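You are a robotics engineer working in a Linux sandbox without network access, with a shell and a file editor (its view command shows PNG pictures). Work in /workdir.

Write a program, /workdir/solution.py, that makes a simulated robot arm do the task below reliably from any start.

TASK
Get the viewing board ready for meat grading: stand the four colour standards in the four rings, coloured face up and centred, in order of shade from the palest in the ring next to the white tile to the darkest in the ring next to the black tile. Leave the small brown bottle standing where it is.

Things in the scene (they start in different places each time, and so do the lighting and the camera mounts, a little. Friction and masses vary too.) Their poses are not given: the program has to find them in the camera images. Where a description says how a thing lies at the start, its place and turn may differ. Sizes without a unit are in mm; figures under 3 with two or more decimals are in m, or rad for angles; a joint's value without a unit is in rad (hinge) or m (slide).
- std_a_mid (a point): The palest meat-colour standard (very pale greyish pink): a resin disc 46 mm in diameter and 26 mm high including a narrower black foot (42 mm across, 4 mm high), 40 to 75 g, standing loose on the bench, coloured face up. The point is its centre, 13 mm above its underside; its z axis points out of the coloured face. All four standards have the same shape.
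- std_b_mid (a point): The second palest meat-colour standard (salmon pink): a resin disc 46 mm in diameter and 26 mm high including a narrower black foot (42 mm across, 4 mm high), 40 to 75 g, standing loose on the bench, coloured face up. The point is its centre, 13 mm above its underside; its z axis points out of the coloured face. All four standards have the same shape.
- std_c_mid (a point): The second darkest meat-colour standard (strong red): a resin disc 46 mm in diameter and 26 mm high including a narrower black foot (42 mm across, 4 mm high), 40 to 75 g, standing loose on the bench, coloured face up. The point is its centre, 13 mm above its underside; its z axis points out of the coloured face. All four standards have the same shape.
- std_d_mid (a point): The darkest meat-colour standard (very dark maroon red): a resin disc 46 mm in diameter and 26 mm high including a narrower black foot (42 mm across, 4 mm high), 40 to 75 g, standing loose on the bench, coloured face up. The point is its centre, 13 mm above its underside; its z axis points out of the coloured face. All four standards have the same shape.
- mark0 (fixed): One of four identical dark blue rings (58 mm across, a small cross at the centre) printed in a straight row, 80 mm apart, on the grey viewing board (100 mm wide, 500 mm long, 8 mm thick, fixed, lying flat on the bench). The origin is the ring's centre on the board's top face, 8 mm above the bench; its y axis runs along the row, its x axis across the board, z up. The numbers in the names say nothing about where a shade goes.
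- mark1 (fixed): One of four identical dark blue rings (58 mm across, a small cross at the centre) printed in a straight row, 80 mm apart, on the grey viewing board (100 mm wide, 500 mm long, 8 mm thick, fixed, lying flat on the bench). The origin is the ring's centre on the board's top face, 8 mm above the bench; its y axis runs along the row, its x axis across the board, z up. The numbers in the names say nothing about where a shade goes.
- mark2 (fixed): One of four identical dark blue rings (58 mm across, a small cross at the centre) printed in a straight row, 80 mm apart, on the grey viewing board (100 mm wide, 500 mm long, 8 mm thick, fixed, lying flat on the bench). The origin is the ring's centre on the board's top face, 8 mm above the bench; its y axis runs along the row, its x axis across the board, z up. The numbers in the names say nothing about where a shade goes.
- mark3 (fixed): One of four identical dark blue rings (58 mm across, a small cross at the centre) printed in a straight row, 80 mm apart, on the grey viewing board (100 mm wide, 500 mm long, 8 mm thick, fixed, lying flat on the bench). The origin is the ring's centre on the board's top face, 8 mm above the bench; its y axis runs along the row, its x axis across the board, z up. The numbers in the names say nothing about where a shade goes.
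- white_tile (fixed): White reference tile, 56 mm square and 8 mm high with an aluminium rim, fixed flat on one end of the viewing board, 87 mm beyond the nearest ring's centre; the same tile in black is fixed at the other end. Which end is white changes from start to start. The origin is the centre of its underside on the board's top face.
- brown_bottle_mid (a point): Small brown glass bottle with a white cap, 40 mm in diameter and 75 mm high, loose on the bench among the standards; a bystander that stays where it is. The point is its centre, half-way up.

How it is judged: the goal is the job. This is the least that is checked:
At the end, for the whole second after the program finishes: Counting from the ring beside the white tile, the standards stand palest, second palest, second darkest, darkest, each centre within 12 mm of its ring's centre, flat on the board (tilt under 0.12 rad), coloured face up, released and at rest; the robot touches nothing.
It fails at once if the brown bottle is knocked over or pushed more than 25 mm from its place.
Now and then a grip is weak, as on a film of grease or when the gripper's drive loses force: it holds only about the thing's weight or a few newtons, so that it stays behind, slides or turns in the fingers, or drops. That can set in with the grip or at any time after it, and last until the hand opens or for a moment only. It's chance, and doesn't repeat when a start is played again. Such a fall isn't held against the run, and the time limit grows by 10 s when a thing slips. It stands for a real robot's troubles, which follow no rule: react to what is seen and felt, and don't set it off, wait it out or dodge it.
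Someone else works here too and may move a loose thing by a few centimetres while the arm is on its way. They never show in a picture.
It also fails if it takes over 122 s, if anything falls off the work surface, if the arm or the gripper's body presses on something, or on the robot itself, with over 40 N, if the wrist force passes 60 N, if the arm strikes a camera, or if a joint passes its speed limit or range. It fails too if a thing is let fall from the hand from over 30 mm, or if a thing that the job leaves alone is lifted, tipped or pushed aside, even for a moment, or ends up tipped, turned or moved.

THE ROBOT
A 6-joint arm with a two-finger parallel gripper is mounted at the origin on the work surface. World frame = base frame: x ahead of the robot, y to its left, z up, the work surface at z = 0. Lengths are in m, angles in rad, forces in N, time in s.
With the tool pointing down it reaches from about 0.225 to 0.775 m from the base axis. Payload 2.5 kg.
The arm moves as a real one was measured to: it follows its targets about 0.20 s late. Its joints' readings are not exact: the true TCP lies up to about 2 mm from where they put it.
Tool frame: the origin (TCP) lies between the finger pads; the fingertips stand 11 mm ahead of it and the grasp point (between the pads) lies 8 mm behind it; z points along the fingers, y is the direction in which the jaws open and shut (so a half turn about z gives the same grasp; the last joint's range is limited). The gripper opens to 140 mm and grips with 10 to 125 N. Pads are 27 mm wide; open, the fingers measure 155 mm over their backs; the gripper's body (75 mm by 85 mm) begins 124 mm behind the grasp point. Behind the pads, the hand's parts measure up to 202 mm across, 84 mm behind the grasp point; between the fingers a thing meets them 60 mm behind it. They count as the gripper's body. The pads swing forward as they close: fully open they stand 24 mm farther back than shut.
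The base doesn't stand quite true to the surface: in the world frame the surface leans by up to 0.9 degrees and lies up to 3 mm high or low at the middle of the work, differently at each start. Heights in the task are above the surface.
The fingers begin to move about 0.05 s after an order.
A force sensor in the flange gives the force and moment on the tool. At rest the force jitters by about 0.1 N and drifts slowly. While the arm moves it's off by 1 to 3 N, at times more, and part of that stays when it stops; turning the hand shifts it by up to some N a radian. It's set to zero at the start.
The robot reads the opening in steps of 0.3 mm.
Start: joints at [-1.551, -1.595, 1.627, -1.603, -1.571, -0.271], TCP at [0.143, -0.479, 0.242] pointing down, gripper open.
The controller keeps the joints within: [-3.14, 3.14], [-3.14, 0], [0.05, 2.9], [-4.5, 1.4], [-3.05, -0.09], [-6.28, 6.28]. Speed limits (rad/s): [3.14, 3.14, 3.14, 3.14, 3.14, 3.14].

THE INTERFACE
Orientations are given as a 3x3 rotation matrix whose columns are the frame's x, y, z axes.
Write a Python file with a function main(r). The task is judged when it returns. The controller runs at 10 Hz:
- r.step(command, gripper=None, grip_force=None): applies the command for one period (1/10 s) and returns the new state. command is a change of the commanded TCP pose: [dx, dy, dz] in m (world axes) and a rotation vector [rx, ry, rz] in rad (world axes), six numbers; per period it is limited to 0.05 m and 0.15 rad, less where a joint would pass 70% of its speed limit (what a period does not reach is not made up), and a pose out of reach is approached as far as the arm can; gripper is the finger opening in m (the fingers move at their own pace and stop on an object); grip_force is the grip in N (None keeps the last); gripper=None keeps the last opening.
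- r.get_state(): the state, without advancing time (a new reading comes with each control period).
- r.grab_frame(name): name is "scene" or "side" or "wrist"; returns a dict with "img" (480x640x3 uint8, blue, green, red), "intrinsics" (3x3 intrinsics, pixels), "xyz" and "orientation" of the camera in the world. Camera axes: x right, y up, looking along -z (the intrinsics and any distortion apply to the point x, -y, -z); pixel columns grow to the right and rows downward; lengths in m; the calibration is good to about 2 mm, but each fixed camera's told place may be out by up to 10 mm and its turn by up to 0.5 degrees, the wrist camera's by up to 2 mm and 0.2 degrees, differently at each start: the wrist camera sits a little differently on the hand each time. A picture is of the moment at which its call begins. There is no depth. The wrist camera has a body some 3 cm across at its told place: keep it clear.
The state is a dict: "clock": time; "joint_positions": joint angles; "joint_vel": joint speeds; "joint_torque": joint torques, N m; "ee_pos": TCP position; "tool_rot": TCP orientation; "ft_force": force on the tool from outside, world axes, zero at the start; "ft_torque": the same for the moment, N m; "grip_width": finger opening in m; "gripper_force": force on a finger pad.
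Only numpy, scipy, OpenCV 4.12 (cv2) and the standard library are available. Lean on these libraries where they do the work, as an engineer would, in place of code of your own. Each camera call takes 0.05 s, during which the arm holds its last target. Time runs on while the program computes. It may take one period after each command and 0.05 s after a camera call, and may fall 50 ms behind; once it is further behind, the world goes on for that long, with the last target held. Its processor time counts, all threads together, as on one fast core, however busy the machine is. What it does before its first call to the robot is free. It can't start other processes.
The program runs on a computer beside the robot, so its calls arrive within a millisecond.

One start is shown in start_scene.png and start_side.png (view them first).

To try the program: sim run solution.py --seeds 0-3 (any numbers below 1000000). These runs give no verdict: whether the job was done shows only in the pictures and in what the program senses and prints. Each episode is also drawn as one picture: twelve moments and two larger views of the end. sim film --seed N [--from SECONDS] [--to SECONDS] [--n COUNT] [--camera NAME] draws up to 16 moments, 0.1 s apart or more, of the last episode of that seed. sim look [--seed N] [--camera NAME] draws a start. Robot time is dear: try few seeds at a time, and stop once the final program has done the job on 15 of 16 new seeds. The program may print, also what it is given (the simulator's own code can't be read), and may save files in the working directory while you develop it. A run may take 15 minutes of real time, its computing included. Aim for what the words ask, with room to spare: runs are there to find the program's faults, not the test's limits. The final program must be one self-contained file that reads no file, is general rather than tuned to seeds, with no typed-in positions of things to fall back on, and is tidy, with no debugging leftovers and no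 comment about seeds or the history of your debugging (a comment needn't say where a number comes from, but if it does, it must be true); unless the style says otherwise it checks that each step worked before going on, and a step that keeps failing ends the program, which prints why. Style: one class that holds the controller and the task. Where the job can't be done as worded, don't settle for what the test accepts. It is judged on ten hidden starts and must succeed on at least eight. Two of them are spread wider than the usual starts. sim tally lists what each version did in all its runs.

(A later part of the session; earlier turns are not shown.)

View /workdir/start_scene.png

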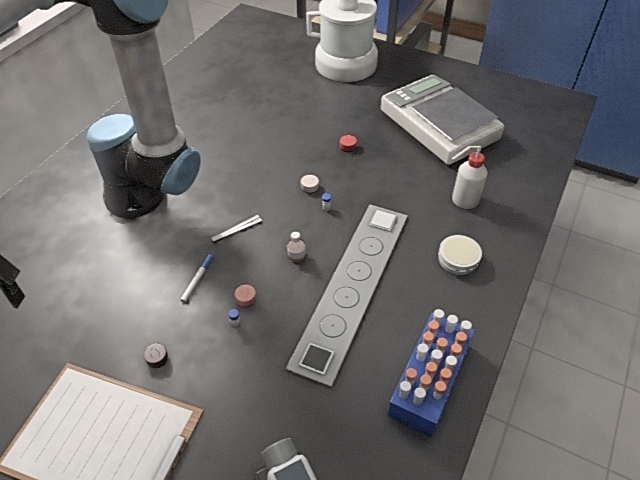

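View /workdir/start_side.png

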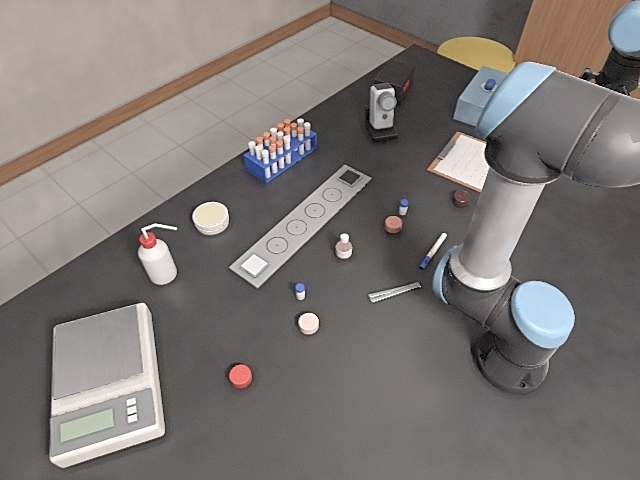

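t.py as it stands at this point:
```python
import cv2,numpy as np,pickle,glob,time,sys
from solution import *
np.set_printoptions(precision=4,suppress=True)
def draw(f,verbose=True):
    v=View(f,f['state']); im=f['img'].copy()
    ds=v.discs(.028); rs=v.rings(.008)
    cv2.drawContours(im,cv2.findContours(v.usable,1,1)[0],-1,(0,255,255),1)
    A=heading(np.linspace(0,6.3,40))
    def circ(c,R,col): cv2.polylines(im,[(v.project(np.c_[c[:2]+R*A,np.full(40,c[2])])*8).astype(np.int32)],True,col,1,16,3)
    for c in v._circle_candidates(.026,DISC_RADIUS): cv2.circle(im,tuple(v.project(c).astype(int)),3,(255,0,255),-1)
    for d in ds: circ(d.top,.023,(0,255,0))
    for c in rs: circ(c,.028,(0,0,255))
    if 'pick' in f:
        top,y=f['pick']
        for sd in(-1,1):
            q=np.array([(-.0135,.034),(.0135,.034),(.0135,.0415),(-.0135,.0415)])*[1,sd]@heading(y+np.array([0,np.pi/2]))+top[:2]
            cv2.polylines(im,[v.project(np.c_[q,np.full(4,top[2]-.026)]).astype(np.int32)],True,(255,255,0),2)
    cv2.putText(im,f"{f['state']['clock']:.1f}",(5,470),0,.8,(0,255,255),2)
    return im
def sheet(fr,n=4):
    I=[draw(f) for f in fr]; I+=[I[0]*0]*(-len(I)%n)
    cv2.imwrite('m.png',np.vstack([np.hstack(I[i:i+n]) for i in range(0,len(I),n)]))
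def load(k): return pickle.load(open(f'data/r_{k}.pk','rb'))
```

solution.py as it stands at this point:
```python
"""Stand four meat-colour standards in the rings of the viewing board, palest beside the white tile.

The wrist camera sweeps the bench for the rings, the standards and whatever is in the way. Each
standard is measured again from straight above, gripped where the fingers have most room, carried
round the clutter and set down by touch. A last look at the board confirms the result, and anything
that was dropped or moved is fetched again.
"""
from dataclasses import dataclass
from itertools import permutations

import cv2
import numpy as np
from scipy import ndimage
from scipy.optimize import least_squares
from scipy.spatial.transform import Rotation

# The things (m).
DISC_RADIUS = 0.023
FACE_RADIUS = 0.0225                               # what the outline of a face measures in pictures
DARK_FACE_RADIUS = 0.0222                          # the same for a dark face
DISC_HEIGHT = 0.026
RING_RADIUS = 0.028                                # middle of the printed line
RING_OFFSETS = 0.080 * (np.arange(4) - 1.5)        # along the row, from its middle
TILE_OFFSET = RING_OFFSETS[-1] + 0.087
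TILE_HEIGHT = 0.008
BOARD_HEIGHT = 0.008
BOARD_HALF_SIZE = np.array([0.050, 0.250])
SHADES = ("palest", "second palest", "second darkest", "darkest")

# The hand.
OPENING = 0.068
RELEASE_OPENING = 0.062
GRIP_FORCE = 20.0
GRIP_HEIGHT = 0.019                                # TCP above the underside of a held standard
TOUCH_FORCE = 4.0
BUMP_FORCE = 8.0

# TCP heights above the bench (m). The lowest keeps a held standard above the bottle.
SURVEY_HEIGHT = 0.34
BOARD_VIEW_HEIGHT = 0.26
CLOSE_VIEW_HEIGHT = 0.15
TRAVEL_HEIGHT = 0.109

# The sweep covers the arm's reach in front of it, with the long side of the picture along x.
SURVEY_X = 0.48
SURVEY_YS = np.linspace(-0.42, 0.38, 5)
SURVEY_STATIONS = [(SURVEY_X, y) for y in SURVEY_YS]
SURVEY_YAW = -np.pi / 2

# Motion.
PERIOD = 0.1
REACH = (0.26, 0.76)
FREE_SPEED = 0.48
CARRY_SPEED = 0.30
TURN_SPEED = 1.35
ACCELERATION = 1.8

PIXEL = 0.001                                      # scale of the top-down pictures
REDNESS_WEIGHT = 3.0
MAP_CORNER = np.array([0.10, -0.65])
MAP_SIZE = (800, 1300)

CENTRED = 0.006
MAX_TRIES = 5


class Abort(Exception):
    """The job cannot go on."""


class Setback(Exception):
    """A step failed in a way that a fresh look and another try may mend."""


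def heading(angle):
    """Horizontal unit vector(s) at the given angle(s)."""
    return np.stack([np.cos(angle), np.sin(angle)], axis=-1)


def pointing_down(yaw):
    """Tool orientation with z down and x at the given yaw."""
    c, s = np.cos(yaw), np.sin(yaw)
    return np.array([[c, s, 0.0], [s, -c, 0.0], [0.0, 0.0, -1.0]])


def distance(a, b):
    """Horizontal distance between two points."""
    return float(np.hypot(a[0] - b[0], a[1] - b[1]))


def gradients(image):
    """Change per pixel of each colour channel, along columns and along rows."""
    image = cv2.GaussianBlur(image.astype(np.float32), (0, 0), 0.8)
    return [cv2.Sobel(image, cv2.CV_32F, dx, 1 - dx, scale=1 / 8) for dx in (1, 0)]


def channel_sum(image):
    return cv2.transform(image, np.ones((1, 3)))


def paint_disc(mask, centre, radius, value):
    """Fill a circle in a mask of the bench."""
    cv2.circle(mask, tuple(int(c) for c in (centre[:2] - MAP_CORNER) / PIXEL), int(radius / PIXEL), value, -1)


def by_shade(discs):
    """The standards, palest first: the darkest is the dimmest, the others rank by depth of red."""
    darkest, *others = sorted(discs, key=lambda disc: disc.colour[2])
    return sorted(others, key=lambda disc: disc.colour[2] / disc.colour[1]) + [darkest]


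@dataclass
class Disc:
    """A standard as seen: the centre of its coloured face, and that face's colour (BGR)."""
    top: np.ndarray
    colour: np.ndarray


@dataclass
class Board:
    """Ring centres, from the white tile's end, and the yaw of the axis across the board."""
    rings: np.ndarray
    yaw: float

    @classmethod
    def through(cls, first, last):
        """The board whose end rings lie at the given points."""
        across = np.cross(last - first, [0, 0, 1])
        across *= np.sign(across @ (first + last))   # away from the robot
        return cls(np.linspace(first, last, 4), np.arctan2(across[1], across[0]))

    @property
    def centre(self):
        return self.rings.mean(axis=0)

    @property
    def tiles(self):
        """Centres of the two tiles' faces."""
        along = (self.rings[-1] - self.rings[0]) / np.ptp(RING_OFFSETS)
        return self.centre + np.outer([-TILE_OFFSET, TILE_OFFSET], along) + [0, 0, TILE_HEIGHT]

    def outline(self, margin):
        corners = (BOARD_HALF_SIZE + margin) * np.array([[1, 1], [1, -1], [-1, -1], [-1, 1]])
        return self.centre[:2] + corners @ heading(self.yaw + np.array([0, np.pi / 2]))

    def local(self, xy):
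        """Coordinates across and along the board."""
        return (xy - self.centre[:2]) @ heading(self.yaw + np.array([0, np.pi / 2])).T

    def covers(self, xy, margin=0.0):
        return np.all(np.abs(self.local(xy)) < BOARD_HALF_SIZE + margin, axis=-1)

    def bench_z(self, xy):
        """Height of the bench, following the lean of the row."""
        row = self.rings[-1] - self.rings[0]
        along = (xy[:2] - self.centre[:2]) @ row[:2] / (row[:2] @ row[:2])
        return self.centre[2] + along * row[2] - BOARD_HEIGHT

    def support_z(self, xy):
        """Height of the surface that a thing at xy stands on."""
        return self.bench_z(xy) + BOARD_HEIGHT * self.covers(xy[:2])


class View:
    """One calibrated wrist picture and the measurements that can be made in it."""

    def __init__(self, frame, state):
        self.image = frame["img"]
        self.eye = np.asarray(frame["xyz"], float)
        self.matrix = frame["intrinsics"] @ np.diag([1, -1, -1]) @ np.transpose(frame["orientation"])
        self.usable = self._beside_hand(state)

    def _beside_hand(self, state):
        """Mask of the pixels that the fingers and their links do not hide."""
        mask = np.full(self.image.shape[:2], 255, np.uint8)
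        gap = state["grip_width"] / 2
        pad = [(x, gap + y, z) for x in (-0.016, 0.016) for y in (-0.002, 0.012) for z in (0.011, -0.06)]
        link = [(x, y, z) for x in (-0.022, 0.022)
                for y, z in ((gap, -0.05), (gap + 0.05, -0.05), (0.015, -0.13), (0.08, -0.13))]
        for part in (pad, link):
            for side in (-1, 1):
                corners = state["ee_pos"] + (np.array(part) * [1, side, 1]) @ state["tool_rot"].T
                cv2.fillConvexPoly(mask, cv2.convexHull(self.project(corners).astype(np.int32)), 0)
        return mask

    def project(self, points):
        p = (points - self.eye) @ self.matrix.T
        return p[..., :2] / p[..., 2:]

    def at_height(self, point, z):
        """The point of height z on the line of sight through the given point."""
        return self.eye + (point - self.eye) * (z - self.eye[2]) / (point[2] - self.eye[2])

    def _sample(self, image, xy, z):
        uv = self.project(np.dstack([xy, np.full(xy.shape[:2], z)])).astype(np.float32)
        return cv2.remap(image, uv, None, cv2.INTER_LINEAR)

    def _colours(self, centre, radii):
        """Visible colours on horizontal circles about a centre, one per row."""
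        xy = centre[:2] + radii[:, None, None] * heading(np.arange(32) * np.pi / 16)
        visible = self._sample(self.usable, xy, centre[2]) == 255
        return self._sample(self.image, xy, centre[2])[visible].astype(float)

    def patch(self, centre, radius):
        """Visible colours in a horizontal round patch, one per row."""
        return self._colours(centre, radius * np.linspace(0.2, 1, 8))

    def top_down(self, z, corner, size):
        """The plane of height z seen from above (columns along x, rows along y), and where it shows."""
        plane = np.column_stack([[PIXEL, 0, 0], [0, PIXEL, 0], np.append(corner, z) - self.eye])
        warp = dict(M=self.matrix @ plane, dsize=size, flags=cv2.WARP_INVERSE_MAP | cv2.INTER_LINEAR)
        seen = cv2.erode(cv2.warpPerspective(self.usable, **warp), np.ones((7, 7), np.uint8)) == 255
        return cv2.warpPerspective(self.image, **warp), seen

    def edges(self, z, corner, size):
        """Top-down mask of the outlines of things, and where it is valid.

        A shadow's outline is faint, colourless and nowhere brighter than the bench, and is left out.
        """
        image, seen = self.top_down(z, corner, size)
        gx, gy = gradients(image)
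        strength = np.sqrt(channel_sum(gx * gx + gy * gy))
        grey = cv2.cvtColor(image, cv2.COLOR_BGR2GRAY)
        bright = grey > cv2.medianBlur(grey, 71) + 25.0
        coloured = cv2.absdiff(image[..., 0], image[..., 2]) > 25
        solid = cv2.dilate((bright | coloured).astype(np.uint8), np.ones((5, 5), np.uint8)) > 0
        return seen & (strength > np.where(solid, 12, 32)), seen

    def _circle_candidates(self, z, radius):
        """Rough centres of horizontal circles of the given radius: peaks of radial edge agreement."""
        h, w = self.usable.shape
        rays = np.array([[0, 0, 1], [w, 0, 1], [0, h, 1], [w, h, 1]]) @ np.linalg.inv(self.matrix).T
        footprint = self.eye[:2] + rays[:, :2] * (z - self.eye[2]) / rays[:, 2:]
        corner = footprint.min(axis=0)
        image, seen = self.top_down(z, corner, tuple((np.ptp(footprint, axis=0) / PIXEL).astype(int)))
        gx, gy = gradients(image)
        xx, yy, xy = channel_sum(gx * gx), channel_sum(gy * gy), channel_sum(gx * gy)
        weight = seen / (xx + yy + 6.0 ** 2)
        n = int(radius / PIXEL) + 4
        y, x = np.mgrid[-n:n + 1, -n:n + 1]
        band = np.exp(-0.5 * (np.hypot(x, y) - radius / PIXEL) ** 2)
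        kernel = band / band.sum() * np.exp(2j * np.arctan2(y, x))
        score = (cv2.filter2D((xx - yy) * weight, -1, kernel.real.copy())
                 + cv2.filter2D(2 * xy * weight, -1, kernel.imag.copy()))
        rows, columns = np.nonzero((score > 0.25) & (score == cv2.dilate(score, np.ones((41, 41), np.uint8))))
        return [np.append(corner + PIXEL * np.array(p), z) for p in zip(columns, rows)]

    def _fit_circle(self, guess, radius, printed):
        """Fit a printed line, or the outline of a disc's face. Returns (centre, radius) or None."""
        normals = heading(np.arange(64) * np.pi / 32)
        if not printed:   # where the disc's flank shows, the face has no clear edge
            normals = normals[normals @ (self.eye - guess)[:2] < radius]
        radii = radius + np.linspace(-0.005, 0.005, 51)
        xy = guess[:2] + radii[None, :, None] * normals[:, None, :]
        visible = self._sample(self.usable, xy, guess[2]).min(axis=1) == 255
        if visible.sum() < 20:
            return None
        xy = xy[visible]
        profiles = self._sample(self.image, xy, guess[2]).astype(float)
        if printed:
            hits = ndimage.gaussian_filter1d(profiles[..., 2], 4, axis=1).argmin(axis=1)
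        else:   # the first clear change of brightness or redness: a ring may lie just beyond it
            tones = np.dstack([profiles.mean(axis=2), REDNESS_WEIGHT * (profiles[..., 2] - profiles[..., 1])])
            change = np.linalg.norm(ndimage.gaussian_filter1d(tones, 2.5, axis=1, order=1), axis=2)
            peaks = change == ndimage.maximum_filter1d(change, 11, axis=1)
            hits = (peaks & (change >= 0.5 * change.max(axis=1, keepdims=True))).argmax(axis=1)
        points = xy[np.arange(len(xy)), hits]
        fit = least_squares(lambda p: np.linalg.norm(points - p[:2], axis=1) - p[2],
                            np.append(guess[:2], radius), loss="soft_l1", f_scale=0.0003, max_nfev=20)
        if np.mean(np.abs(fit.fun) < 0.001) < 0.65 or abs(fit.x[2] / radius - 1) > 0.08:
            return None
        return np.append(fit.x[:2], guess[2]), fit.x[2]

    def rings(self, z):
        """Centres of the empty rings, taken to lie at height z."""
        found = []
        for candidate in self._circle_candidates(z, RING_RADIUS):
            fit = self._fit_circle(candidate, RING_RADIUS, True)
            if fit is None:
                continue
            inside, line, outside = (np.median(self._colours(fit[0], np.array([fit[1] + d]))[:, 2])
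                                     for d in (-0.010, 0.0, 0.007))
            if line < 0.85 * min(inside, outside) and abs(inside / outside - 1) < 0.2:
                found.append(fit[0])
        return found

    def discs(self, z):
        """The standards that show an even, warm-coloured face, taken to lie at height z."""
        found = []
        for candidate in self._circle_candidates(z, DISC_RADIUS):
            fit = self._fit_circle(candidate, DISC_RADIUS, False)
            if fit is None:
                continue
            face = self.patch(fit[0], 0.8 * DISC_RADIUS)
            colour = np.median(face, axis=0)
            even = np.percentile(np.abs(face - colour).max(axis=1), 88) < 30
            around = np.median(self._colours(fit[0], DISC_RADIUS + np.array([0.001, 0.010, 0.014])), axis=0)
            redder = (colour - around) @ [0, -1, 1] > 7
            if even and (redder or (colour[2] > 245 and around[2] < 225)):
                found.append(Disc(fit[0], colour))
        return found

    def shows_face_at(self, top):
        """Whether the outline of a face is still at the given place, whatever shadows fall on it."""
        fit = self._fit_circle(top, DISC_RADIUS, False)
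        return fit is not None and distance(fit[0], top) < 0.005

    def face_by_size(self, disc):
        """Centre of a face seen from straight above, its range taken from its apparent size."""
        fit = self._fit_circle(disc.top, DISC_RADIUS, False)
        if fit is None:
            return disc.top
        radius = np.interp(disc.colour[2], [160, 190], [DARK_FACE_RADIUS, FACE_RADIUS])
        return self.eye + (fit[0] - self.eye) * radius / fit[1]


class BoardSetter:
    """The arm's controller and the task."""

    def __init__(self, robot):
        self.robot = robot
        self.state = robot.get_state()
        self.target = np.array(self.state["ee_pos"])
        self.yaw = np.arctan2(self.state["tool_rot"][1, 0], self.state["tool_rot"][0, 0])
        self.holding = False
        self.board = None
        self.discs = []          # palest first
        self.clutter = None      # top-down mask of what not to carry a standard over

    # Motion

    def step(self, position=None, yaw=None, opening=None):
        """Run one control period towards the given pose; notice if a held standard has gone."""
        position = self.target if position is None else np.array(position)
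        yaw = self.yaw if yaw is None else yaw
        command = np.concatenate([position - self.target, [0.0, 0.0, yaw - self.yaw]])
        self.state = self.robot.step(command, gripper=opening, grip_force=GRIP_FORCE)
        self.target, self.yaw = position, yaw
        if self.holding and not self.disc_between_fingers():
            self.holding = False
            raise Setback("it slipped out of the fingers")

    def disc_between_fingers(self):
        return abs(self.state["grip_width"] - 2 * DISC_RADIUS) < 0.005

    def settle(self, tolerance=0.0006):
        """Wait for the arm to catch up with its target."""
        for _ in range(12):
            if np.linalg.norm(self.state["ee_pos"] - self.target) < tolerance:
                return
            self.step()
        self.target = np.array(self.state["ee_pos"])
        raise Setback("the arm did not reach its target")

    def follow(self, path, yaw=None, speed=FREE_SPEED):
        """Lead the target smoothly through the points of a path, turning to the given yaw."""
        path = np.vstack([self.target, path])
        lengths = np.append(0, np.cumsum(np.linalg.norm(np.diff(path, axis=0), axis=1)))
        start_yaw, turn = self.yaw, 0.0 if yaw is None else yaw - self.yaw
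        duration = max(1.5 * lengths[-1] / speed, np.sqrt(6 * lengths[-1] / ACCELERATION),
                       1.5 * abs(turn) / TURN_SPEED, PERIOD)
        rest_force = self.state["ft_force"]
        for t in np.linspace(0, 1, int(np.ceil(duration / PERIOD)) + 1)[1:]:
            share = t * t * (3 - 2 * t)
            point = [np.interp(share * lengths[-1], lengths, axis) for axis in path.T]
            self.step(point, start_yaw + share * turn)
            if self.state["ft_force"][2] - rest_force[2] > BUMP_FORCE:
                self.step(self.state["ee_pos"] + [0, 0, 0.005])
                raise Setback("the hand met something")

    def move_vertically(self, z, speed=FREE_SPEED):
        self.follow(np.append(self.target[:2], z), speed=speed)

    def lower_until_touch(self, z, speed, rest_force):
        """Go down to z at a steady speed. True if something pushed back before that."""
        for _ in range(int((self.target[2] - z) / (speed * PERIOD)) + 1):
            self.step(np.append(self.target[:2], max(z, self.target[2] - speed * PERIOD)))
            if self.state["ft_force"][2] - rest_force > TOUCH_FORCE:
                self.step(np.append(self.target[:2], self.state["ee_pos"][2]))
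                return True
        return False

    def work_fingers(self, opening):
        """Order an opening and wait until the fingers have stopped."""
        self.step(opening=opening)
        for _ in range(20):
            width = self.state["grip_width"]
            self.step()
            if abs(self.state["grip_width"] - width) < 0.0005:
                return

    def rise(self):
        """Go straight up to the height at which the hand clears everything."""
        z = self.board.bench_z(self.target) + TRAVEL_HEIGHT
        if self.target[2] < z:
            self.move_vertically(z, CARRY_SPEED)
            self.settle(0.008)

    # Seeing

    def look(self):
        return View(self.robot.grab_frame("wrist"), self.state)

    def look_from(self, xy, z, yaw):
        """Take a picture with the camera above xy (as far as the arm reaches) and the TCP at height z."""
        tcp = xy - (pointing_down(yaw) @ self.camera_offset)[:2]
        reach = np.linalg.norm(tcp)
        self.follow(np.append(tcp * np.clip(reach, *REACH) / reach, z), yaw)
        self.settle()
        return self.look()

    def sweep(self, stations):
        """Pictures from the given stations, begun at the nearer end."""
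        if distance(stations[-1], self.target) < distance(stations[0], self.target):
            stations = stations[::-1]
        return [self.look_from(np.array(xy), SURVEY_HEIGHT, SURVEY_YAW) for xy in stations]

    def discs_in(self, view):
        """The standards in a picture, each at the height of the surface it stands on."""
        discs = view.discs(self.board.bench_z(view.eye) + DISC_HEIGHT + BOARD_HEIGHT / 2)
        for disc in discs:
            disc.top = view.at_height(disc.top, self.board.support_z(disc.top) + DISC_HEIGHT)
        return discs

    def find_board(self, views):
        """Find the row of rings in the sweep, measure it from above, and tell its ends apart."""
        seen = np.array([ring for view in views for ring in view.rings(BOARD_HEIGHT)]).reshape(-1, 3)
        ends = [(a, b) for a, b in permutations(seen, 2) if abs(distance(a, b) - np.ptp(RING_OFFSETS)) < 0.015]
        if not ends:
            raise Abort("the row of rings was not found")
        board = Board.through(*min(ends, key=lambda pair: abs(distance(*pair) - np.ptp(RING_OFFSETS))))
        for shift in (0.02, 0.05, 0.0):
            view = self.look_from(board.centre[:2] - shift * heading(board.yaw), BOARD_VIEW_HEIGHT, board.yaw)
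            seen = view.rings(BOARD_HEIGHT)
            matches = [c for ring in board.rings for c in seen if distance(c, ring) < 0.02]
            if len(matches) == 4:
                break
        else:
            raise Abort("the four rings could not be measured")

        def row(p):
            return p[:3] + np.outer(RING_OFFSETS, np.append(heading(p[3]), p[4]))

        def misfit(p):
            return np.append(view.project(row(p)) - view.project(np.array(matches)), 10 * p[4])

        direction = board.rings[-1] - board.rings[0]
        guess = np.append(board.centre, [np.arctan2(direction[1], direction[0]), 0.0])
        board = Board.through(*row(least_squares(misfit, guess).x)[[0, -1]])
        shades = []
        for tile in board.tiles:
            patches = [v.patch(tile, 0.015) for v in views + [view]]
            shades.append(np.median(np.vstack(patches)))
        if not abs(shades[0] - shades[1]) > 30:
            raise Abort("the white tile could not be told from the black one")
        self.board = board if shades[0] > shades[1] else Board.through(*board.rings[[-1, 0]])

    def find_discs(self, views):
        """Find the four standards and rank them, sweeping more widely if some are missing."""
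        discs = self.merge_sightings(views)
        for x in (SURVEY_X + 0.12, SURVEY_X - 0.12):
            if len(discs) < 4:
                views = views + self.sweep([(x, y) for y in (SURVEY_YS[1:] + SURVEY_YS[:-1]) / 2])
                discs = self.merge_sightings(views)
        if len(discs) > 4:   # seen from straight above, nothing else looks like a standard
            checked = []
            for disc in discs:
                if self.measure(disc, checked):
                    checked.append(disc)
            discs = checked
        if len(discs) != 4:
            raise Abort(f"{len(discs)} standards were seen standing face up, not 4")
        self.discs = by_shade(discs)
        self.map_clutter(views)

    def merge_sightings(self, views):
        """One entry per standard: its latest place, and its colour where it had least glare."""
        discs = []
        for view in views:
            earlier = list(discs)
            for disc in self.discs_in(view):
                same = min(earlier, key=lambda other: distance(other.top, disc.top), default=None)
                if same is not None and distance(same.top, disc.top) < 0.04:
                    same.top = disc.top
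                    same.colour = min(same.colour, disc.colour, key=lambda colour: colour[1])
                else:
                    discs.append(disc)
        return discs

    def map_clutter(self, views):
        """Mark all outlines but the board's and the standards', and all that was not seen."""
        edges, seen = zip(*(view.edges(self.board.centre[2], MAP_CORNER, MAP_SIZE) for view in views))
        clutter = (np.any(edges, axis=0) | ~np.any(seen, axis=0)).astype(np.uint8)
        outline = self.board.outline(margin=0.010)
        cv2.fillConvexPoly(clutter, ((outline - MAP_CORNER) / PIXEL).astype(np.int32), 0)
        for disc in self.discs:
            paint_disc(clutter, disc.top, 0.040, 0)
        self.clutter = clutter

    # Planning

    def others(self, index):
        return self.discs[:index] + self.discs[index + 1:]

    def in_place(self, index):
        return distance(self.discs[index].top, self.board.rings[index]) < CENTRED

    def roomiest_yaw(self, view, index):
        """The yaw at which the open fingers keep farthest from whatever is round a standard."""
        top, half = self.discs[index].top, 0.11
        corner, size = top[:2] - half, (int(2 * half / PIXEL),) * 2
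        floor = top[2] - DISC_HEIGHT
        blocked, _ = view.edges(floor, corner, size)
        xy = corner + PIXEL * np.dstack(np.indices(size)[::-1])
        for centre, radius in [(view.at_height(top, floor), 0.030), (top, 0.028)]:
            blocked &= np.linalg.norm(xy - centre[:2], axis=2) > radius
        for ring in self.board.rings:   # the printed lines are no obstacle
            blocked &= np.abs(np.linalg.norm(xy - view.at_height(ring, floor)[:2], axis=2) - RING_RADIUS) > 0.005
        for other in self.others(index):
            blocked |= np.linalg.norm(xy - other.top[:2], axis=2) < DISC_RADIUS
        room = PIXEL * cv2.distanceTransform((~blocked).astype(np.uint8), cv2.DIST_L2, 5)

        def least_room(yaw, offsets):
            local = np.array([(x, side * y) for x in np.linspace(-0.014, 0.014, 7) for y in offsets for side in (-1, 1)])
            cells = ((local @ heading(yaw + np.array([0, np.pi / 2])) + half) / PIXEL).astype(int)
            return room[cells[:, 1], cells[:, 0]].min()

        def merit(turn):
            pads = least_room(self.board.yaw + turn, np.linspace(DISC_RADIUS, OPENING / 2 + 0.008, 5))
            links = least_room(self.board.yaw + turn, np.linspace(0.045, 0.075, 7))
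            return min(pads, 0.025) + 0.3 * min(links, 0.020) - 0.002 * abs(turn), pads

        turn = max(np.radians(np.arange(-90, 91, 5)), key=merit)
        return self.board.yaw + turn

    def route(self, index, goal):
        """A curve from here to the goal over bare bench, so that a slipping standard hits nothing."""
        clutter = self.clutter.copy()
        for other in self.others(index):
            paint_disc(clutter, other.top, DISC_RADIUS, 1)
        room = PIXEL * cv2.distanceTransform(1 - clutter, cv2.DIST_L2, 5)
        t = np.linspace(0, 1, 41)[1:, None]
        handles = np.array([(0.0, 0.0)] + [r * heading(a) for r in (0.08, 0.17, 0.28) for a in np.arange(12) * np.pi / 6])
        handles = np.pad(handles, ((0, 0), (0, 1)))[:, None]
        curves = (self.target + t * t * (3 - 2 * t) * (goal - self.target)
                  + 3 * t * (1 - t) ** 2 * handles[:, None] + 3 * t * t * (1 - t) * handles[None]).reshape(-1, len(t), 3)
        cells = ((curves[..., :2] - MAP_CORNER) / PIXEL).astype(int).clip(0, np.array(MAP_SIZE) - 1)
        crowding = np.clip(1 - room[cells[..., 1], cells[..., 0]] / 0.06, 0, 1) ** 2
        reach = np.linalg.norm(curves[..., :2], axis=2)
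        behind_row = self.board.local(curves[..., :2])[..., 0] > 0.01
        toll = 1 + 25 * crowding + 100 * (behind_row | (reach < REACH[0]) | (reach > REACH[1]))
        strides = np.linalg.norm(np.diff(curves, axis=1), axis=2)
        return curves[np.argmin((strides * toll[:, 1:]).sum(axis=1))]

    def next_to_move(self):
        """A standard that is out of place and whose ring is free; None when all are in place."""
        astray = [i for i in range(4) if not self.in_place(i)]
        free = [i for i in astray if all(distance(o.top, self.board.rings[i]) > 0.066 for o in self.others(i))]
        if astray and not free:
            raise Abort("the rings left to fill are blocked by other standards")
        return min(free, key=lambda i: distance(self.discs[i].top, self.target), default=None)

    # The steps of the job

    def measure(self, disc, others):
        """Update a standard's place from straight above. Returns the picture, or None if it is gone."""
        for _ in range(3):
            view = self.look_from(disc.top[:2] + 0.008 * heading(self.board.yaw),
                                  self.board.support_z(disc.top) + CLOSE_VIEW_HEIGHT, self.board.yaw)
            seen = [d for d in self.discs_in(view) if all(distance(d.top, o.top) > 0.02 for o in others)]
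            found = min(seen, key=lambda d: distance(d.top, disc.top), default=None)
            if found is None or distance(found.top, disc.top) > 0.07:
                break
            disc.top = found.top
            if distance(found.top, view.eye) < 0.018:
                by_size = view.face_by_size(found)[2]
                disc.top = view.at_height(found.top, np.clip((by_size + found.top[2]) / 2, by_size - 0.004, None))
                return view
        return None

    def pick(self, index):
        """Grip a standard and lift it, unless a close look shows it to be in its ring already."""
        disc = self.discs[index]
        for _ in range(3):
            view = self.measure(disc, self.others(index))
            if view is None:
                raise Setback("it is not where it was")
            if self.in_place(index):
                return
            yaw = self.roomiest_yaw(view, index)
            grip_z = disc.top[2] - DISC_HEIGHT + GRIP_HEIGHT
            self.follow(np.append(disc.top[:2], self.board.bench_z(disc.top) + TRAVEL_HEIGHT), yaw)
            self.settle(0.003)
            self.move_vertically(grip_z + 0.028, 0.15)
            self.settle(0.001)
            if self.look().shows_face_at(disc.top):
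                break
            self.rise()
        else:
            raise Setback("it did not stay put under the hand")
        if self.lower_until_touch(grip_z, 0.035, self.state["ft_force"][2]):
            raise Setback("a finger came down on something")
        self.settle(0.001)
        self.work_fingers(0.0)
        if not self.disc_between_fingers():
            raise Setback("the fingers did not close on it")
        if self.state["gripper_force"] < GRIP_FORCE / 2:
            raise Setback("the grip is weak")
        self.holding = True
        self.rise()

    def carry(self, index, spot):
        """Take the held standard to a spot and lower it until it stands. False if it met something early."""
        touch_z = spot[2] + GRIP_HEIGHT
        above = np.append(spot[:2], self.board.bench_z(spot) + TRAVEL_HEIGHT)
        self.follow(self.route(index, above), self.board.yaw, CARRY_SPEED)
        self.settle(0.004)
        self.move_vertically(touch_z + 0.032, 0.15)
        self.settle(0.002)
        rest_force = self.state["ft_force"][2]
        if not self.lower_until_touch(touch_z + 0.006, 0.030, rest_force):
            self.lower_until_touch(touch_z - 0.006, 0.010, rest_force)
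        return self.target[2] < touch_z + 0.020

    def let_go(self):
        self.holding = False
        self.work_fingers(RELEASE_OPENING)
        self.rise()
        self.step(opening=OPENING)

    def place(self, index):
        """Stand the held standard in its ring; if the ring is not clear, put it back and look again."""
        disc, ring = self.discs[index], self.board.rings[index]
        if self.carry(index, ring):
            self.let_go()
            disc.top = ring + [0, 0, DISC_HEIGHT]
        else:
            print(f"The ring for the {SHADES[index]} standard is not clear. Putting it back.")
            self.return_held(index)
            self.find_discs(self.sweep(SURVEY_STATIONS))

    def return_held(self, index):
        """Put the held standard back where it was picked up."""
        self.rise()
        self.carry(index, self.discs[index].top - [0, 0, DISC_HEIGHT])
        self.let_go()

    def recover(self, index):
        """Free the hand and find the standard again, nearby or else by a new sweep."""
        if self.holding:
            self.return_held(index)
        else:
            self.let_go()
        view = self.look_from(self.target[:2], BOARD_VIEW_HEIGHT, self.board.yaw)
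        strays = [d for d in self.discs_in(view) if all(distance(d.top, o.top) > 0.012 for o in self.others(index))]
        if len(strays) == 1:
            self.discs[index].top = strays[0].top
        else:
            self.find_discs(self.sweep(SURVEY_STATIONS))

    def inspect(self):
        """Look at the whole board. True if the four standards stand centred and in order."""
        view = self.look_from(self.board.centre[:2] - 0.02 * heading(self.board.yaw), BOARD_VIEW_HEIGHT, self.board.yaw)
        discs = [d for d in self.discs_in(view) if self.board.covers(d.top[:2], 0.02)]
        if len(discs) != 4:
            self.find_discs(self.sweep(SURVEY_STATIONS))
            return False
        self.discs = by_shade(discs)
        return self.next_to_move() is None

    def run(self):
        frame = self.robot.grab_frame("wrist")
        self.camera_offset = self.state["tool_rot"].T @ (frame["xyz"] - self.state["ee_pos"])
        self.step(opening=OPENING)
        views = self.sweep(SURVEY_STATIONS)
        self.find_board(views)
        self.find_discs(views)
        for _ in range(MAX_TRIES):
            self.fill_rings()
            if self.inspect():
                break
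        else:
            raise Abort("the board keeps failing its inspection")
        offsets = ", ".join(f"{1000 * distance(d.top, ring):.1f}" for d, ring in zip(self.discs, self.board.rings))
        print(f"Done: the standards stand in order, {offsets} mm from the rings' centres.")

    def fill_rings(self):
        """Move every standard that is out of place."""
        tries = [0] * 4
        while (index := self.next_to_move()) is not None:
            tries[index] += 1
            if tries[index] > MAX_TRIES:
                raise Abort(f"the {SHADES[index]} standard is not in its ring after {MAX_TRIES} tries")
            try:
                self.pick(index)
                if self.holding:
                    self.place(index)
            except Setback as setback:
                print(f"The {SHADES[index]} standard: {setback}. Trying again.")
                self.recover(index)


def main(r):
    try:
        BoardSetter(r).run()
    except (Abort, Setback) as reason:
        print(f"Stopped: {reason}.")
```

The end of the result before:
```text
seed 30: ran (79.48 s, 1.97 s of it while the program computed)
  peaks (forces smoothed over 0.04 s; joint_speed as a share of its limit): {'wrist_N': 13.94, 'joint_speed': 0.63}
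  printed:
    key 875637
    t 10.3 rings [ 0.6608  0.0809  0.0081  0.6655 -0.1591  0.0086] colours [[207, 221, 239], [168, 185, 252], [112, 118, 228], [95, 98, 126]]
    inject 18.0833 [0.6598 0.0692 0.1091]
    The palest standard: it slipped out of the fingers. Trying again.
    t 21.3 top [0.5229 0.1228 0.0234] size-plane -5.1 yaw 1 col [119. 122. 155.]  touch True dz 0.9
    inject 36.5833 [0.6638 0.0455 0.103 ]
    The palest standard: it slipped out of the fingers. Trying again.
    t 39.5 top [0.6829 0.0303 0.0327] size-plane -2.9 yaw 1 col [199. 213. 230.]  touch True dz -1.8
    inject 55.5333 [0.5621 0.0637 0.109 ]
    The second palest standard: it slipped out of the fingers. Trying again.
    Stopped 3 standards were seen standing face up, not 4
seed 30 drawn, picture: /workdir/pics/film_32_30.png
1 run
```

```bash
cd /workdir; python3 -c "
from t import *
sheet([f for f in load(875637)[1] if 18<f['state']['clock']<21 or 36<f['state']['clock']<40 or 55<f['state']['clock']<66])"; sim film --seed 30 --from 55.4 --to 57 --n 12
```

View /workdir/m.png

```text
picture: /workdir/pics/part_0_30.png
```

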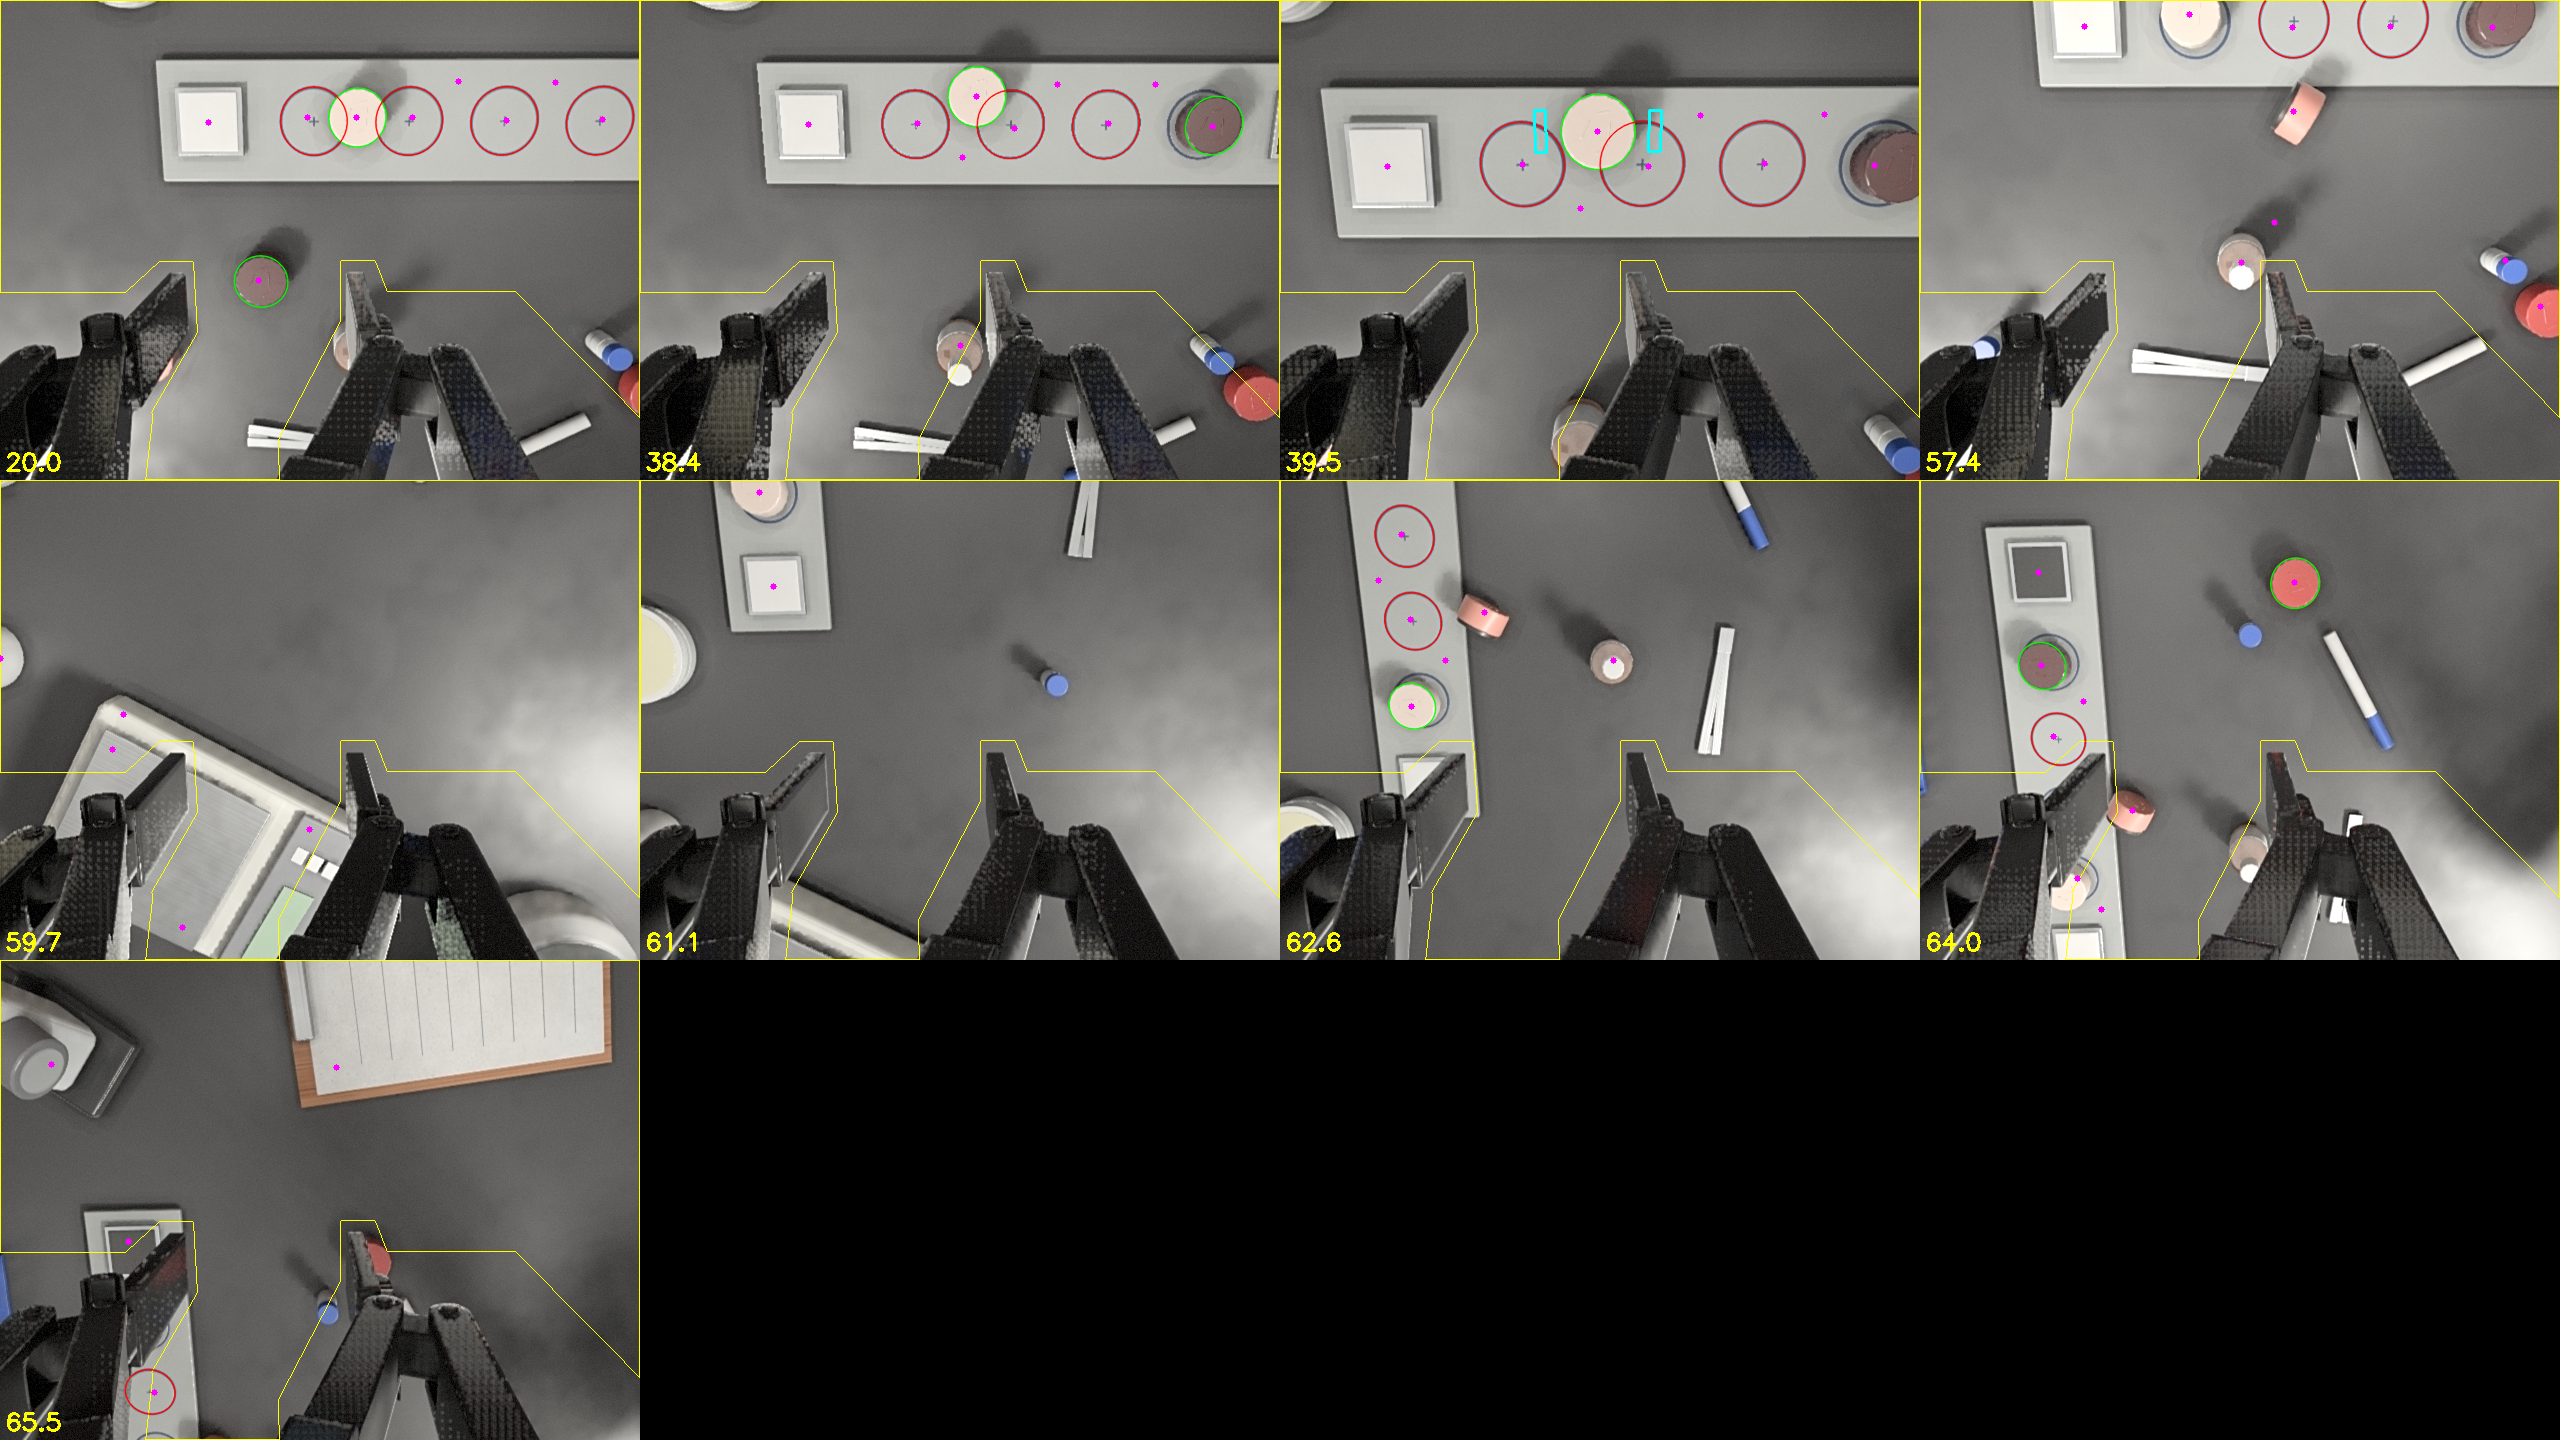

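```bash
cd /workdir; python3 - <<'E'
s=open('solution.py').read()
def rep(a,b):
    global s
    assert s.count(a)==1,a
    s=s.replace(a,b)
def cut(a,b,new):
    global s
    i=s.index(a);j=s.index(b,i); s=s[:i]+new+s[j:]
cut("# TCP heights above","# The sweep",'''# TCP heights above the bench (m).
SURVEY_HEIGHT = 0.34
BOARD_VIEW_HEIGHT = 0.26
CLOSE_VIEW_HEIGHT = 0.15
TRAVEL_HEIGHT = GRIP_HEIGHT + 0.090                # a held standard clears the bottle
HOP_HEIGHT = GRIP_HEIGHT + 0.044                   # it clears the tiles and the other standards
SKIM_HEIGHT = GRIP_HEIGHT + 0.020                  # it clears the board

''')
rep("CARRY_SPEED = 0.30","CARRY_SPEED = 0.22")
rep("self.move_vertically(z, CARRY_SPEED)","self.move_vertically(z, 0.30)")
rep("TOUCH_FORCE =","HAND_ROOM = 0.050                                  # kept free round the TCP while carrying\nTOUCH_FORCE =")
rep('''        return seen & (strength > np.where(solid, 12, 32)), seen
''','''        outlines = seen & (strength > np.where(solid, 12, 32))
        _, labels, stats, _ = cv2.connectedComponentsWithStats(outlines.astype(np.uint8))
        return outlines & (stats[:, cv2.CC_STAT_AREA] > 30)[labels], seen
''')
cut("    def map_clutter","    # Planning",'''    def map_clutter(self, views):
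        """Mask of all outlines but the board's and the standards', and mask of what was seen."""
        edges, seen = zip(*(view.edges(self.board.centre[2], MAP_CORNER, MAP_SIZE) for view in views))
        clutter = np.any(edges, axis=0).astype(np.uint8)
        outline = self.board.outline(margin=0.010)
        cv2.fillConvexPoly(clutter, ((outline - MAP_CORNER) / PIXEL).astype(np.int32), 0)
        for disc in self.discs:
            paint_disc(clutter, disc.top, 0.040, 0)
        return clutter, np.any(seen, axis=0)

''')
rep("        self.map_clutter(views)\n","        clutter, seen = self.map_clutter(views)\n        self.clutter = clutter | ~seen\n")
cut("    def route(","    def next_to_move",'''    def route(self, index, goal):
        """The TCP's path for carrying a standard from here to above the goal.

        It keeps over bare bench where it can, and as low as it can, so that a standard that slips
        out hits nothing and stays face up.
        """
        clutter = self.clutter.copy()
        paint_disc(clutter, self.target, 0.030, 0)
        clutter_room = PIXEL * cv2.distanceTransform(1 - clutter, cv2.DIST_L2, 5)
        low_things = [(tile, TILE_RADIUS) for tile in self.board.tiles]
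        for other in range(4):   # one that is still on the bench may have been moved since it was seen
            if other != index:
                low_things.append((self.discs[other].top, DISC_RADIUS + (0 if self.in_place(other) else 0.025)))

        # Cubic Bezier curves, with every pair of handles from a fan.
        t = np.linspace(0, 1, 61)[:, None]
        fan = np.vstack([np.zeros(2)] + [r * heading(np.arange(12) * np.pi / 6) for r in (0.08, 0.17, 0.28)])[:, None]
        straight = self.target[:2] + t * t * (3 - 2 * t) * (goal - self.target)[:2]
        curves = (straight + 3 * t * (1 - t) * ((1 - t) * fan[:, None] + t * fan)).reshape(-1, len(t), 2)
        cells = ((curves - MAP_CORNER) / PIXEL).astype(int).clip(0, np.array(MAP_SIZE) - 1)
        room = clutter_room[cells[..., 1], cells[..., 0]]
        low_room = np.min([np.linalg.norm(curves - c[:2], axis=2) - r for c, r in low_things], axis=0)
        heights = np.select([room < HAND_ROOM, low_room < HAND_ROOM - 0.005], [TRAVEL_HEIGHT, HOP_HEIGHT], SKIM_HEIGHT)
        reach = np.linalg.norm(curves, axis=2)
        out_of_bounds = (self.board.local(curves)[..., 0] > 0.01) | (reach < REACH[0]) | (reach > REACH[1])
        crowding = np.clip(1 - np.minimum(room, low_room + 0.02) / 0.07, 0, 1) ** 2
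        toll = 1 + 100 * (heights - SKIM_HEIGHT) + 25 * crowding + 100 * out_of_bounds
        strides = np.linalg.norm(np.diff(curves, axis=1, prepend=curves[:, :1]), axis=2)
        best = np.argmin((strides * toll).sum(axis=1))

        # Climb ahead of each obstacle and come down after it, on ramps.
        along = np.cumsum(strides[best])
        ramps = heights[best] - 1.5 * np.maximum(np.abs(along[:, None] - along) - 0.015, 0)
        return np.column_stack([curves[best], ramps.max(axis=1) + [self.board.bench_z(xy) for xy in curves[best]]])

''')
rep("TILE_HEIGHT = 0.008\n","TILE_HEIGHT = 0.008\nTILE_RADIUS = 0.036                                # of a circle that nearly covers it\n")
rep('''        self.holding = True
        self.rise()
''','''        self.holding = True
''')
rep('"""Grip a standard and lift it, unless','"""Grip a standard, unless')
rep('''            yaw = self.roomiest_yaw(view, index)
''','''            self.clutter |= self.map_clutter([view])[0]
            yaw = self.roomiest_yaw(view, index)
''')
cut("    def carry(","    def inspect",'''    def place(self, index, spot):
        """Carry the held standard to a spot, lower it until it stands, and let go."""
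        path = self.route(index, spot)
        self.move_vertically(path[0, 2], 0.15)
        self.settle(0.004)
        self.follow(path[1:], self.board.yaw, CARRY_SPEED)
        self.settle(0.001)
        touch_z = spot[2] + GRIP_HEIGHT
        rest_force = self.state["ft_force"][2]
        if not self.lower_until_touch(touch_z + 0.006, 0.030, rest_force):
            self.lower_until_touch(touch_z - 0.006, 0.010, rest_force)
        if self.target[2] > touch_z + 0.020:
            raise Setback("its place is not clear")
        self.let_go()
        self.discs[index].top = spot + [0, 0, DISC_HEIGHT]

    def let_go(self):
        self.holding = False
        self.work_fingers(RELEASE_OPENING)
        self.rise()
        self.step(opening=OPENING)

    def recover(self, index):
        """Free the hand and find the standard again, nearby or else by a new sweep."""
        if self.holding:   # something was in the way: put it back and see what has changed
            self.rise()
            self.place(index, self.discs[index].top - [0, 0, DISC_HEIGHT])
        else:
            self.let_go()
            view = self.look_from(self.target[:2], BOARD_VIEW_HEIGHT, self.board.yaw)
            strays = [d for d in self.discs_in(view) if all(distance(d.top, o.top) > 0.012 for o in self.others(index))]
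            if len(strays) == 1:
                self.discs[index].top = strays[0].top
                return
        self.find_discs(self.sweep(SURVEY_STATIONS))

''')
rep("self.place(index)\n","self.place(index, self.board.rings[index])\n")
open('solution.py','w').write(s)
E
cat > r3.py <<'E'
from t import *
M=[]
for k in sys.argv[1:]:
    log,fr,bd=load(k)
    b=BoardSetter.__new__(BoardSetter); b.board=Board(*bd)
    V=[View(f,f['state']) for f in fr[:5]]
    b.find_discs(V); P=[]
    for f in fr:
        if 'pick' in f:
            top=f['pick'][0]; i=np.argmin([distance(top,d.top) for d in b.discs]); b.discs[i].top=top
            b.clutter|=b.map_clutter([View(f,f['state'])])[0]
        if 'route' in f:
            b.target=top; g=b.board.rings[i]; t0=time.time()
            P.append(b.route(i,g)); b.discs[i].top=g
    im=cv2.cvtColor(b.clutter*160,8)
    for c in P:
        p=((c[:,:2]-MAP_CORNER)/PIXEL).astype(np.int32)
        for a,q in zip(range(60),c):
            h=q[2]-b.board.bench_z(q); cv2.line(im,tuple(map(int,p[a])),tuple(map(int,p[a+1])),(0,255,0) if h<.045 else (0,255,255) if h<.07 else (0,0,255),4)
        cv2.circle(im,tuple(map(int,p[0])),23,(255,0,255),2);cv2.circle(im,tuple(map(int,p[-1])),23,(255,0,0),2)
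    M.append(cv2.resize(im[::-1],(320,520),interpolation=cv2.INTER_AREA))
cv2.imwrite('m.png',np.vstack([np.hstack(M[:7]),np.hstack(M[7:14])]))
E
python3 r3.py 901284 888804 911130 894580 900070 871958 887600 900363 902745 884551 890057 904030 899127 895963
```

View /workdir/m.png

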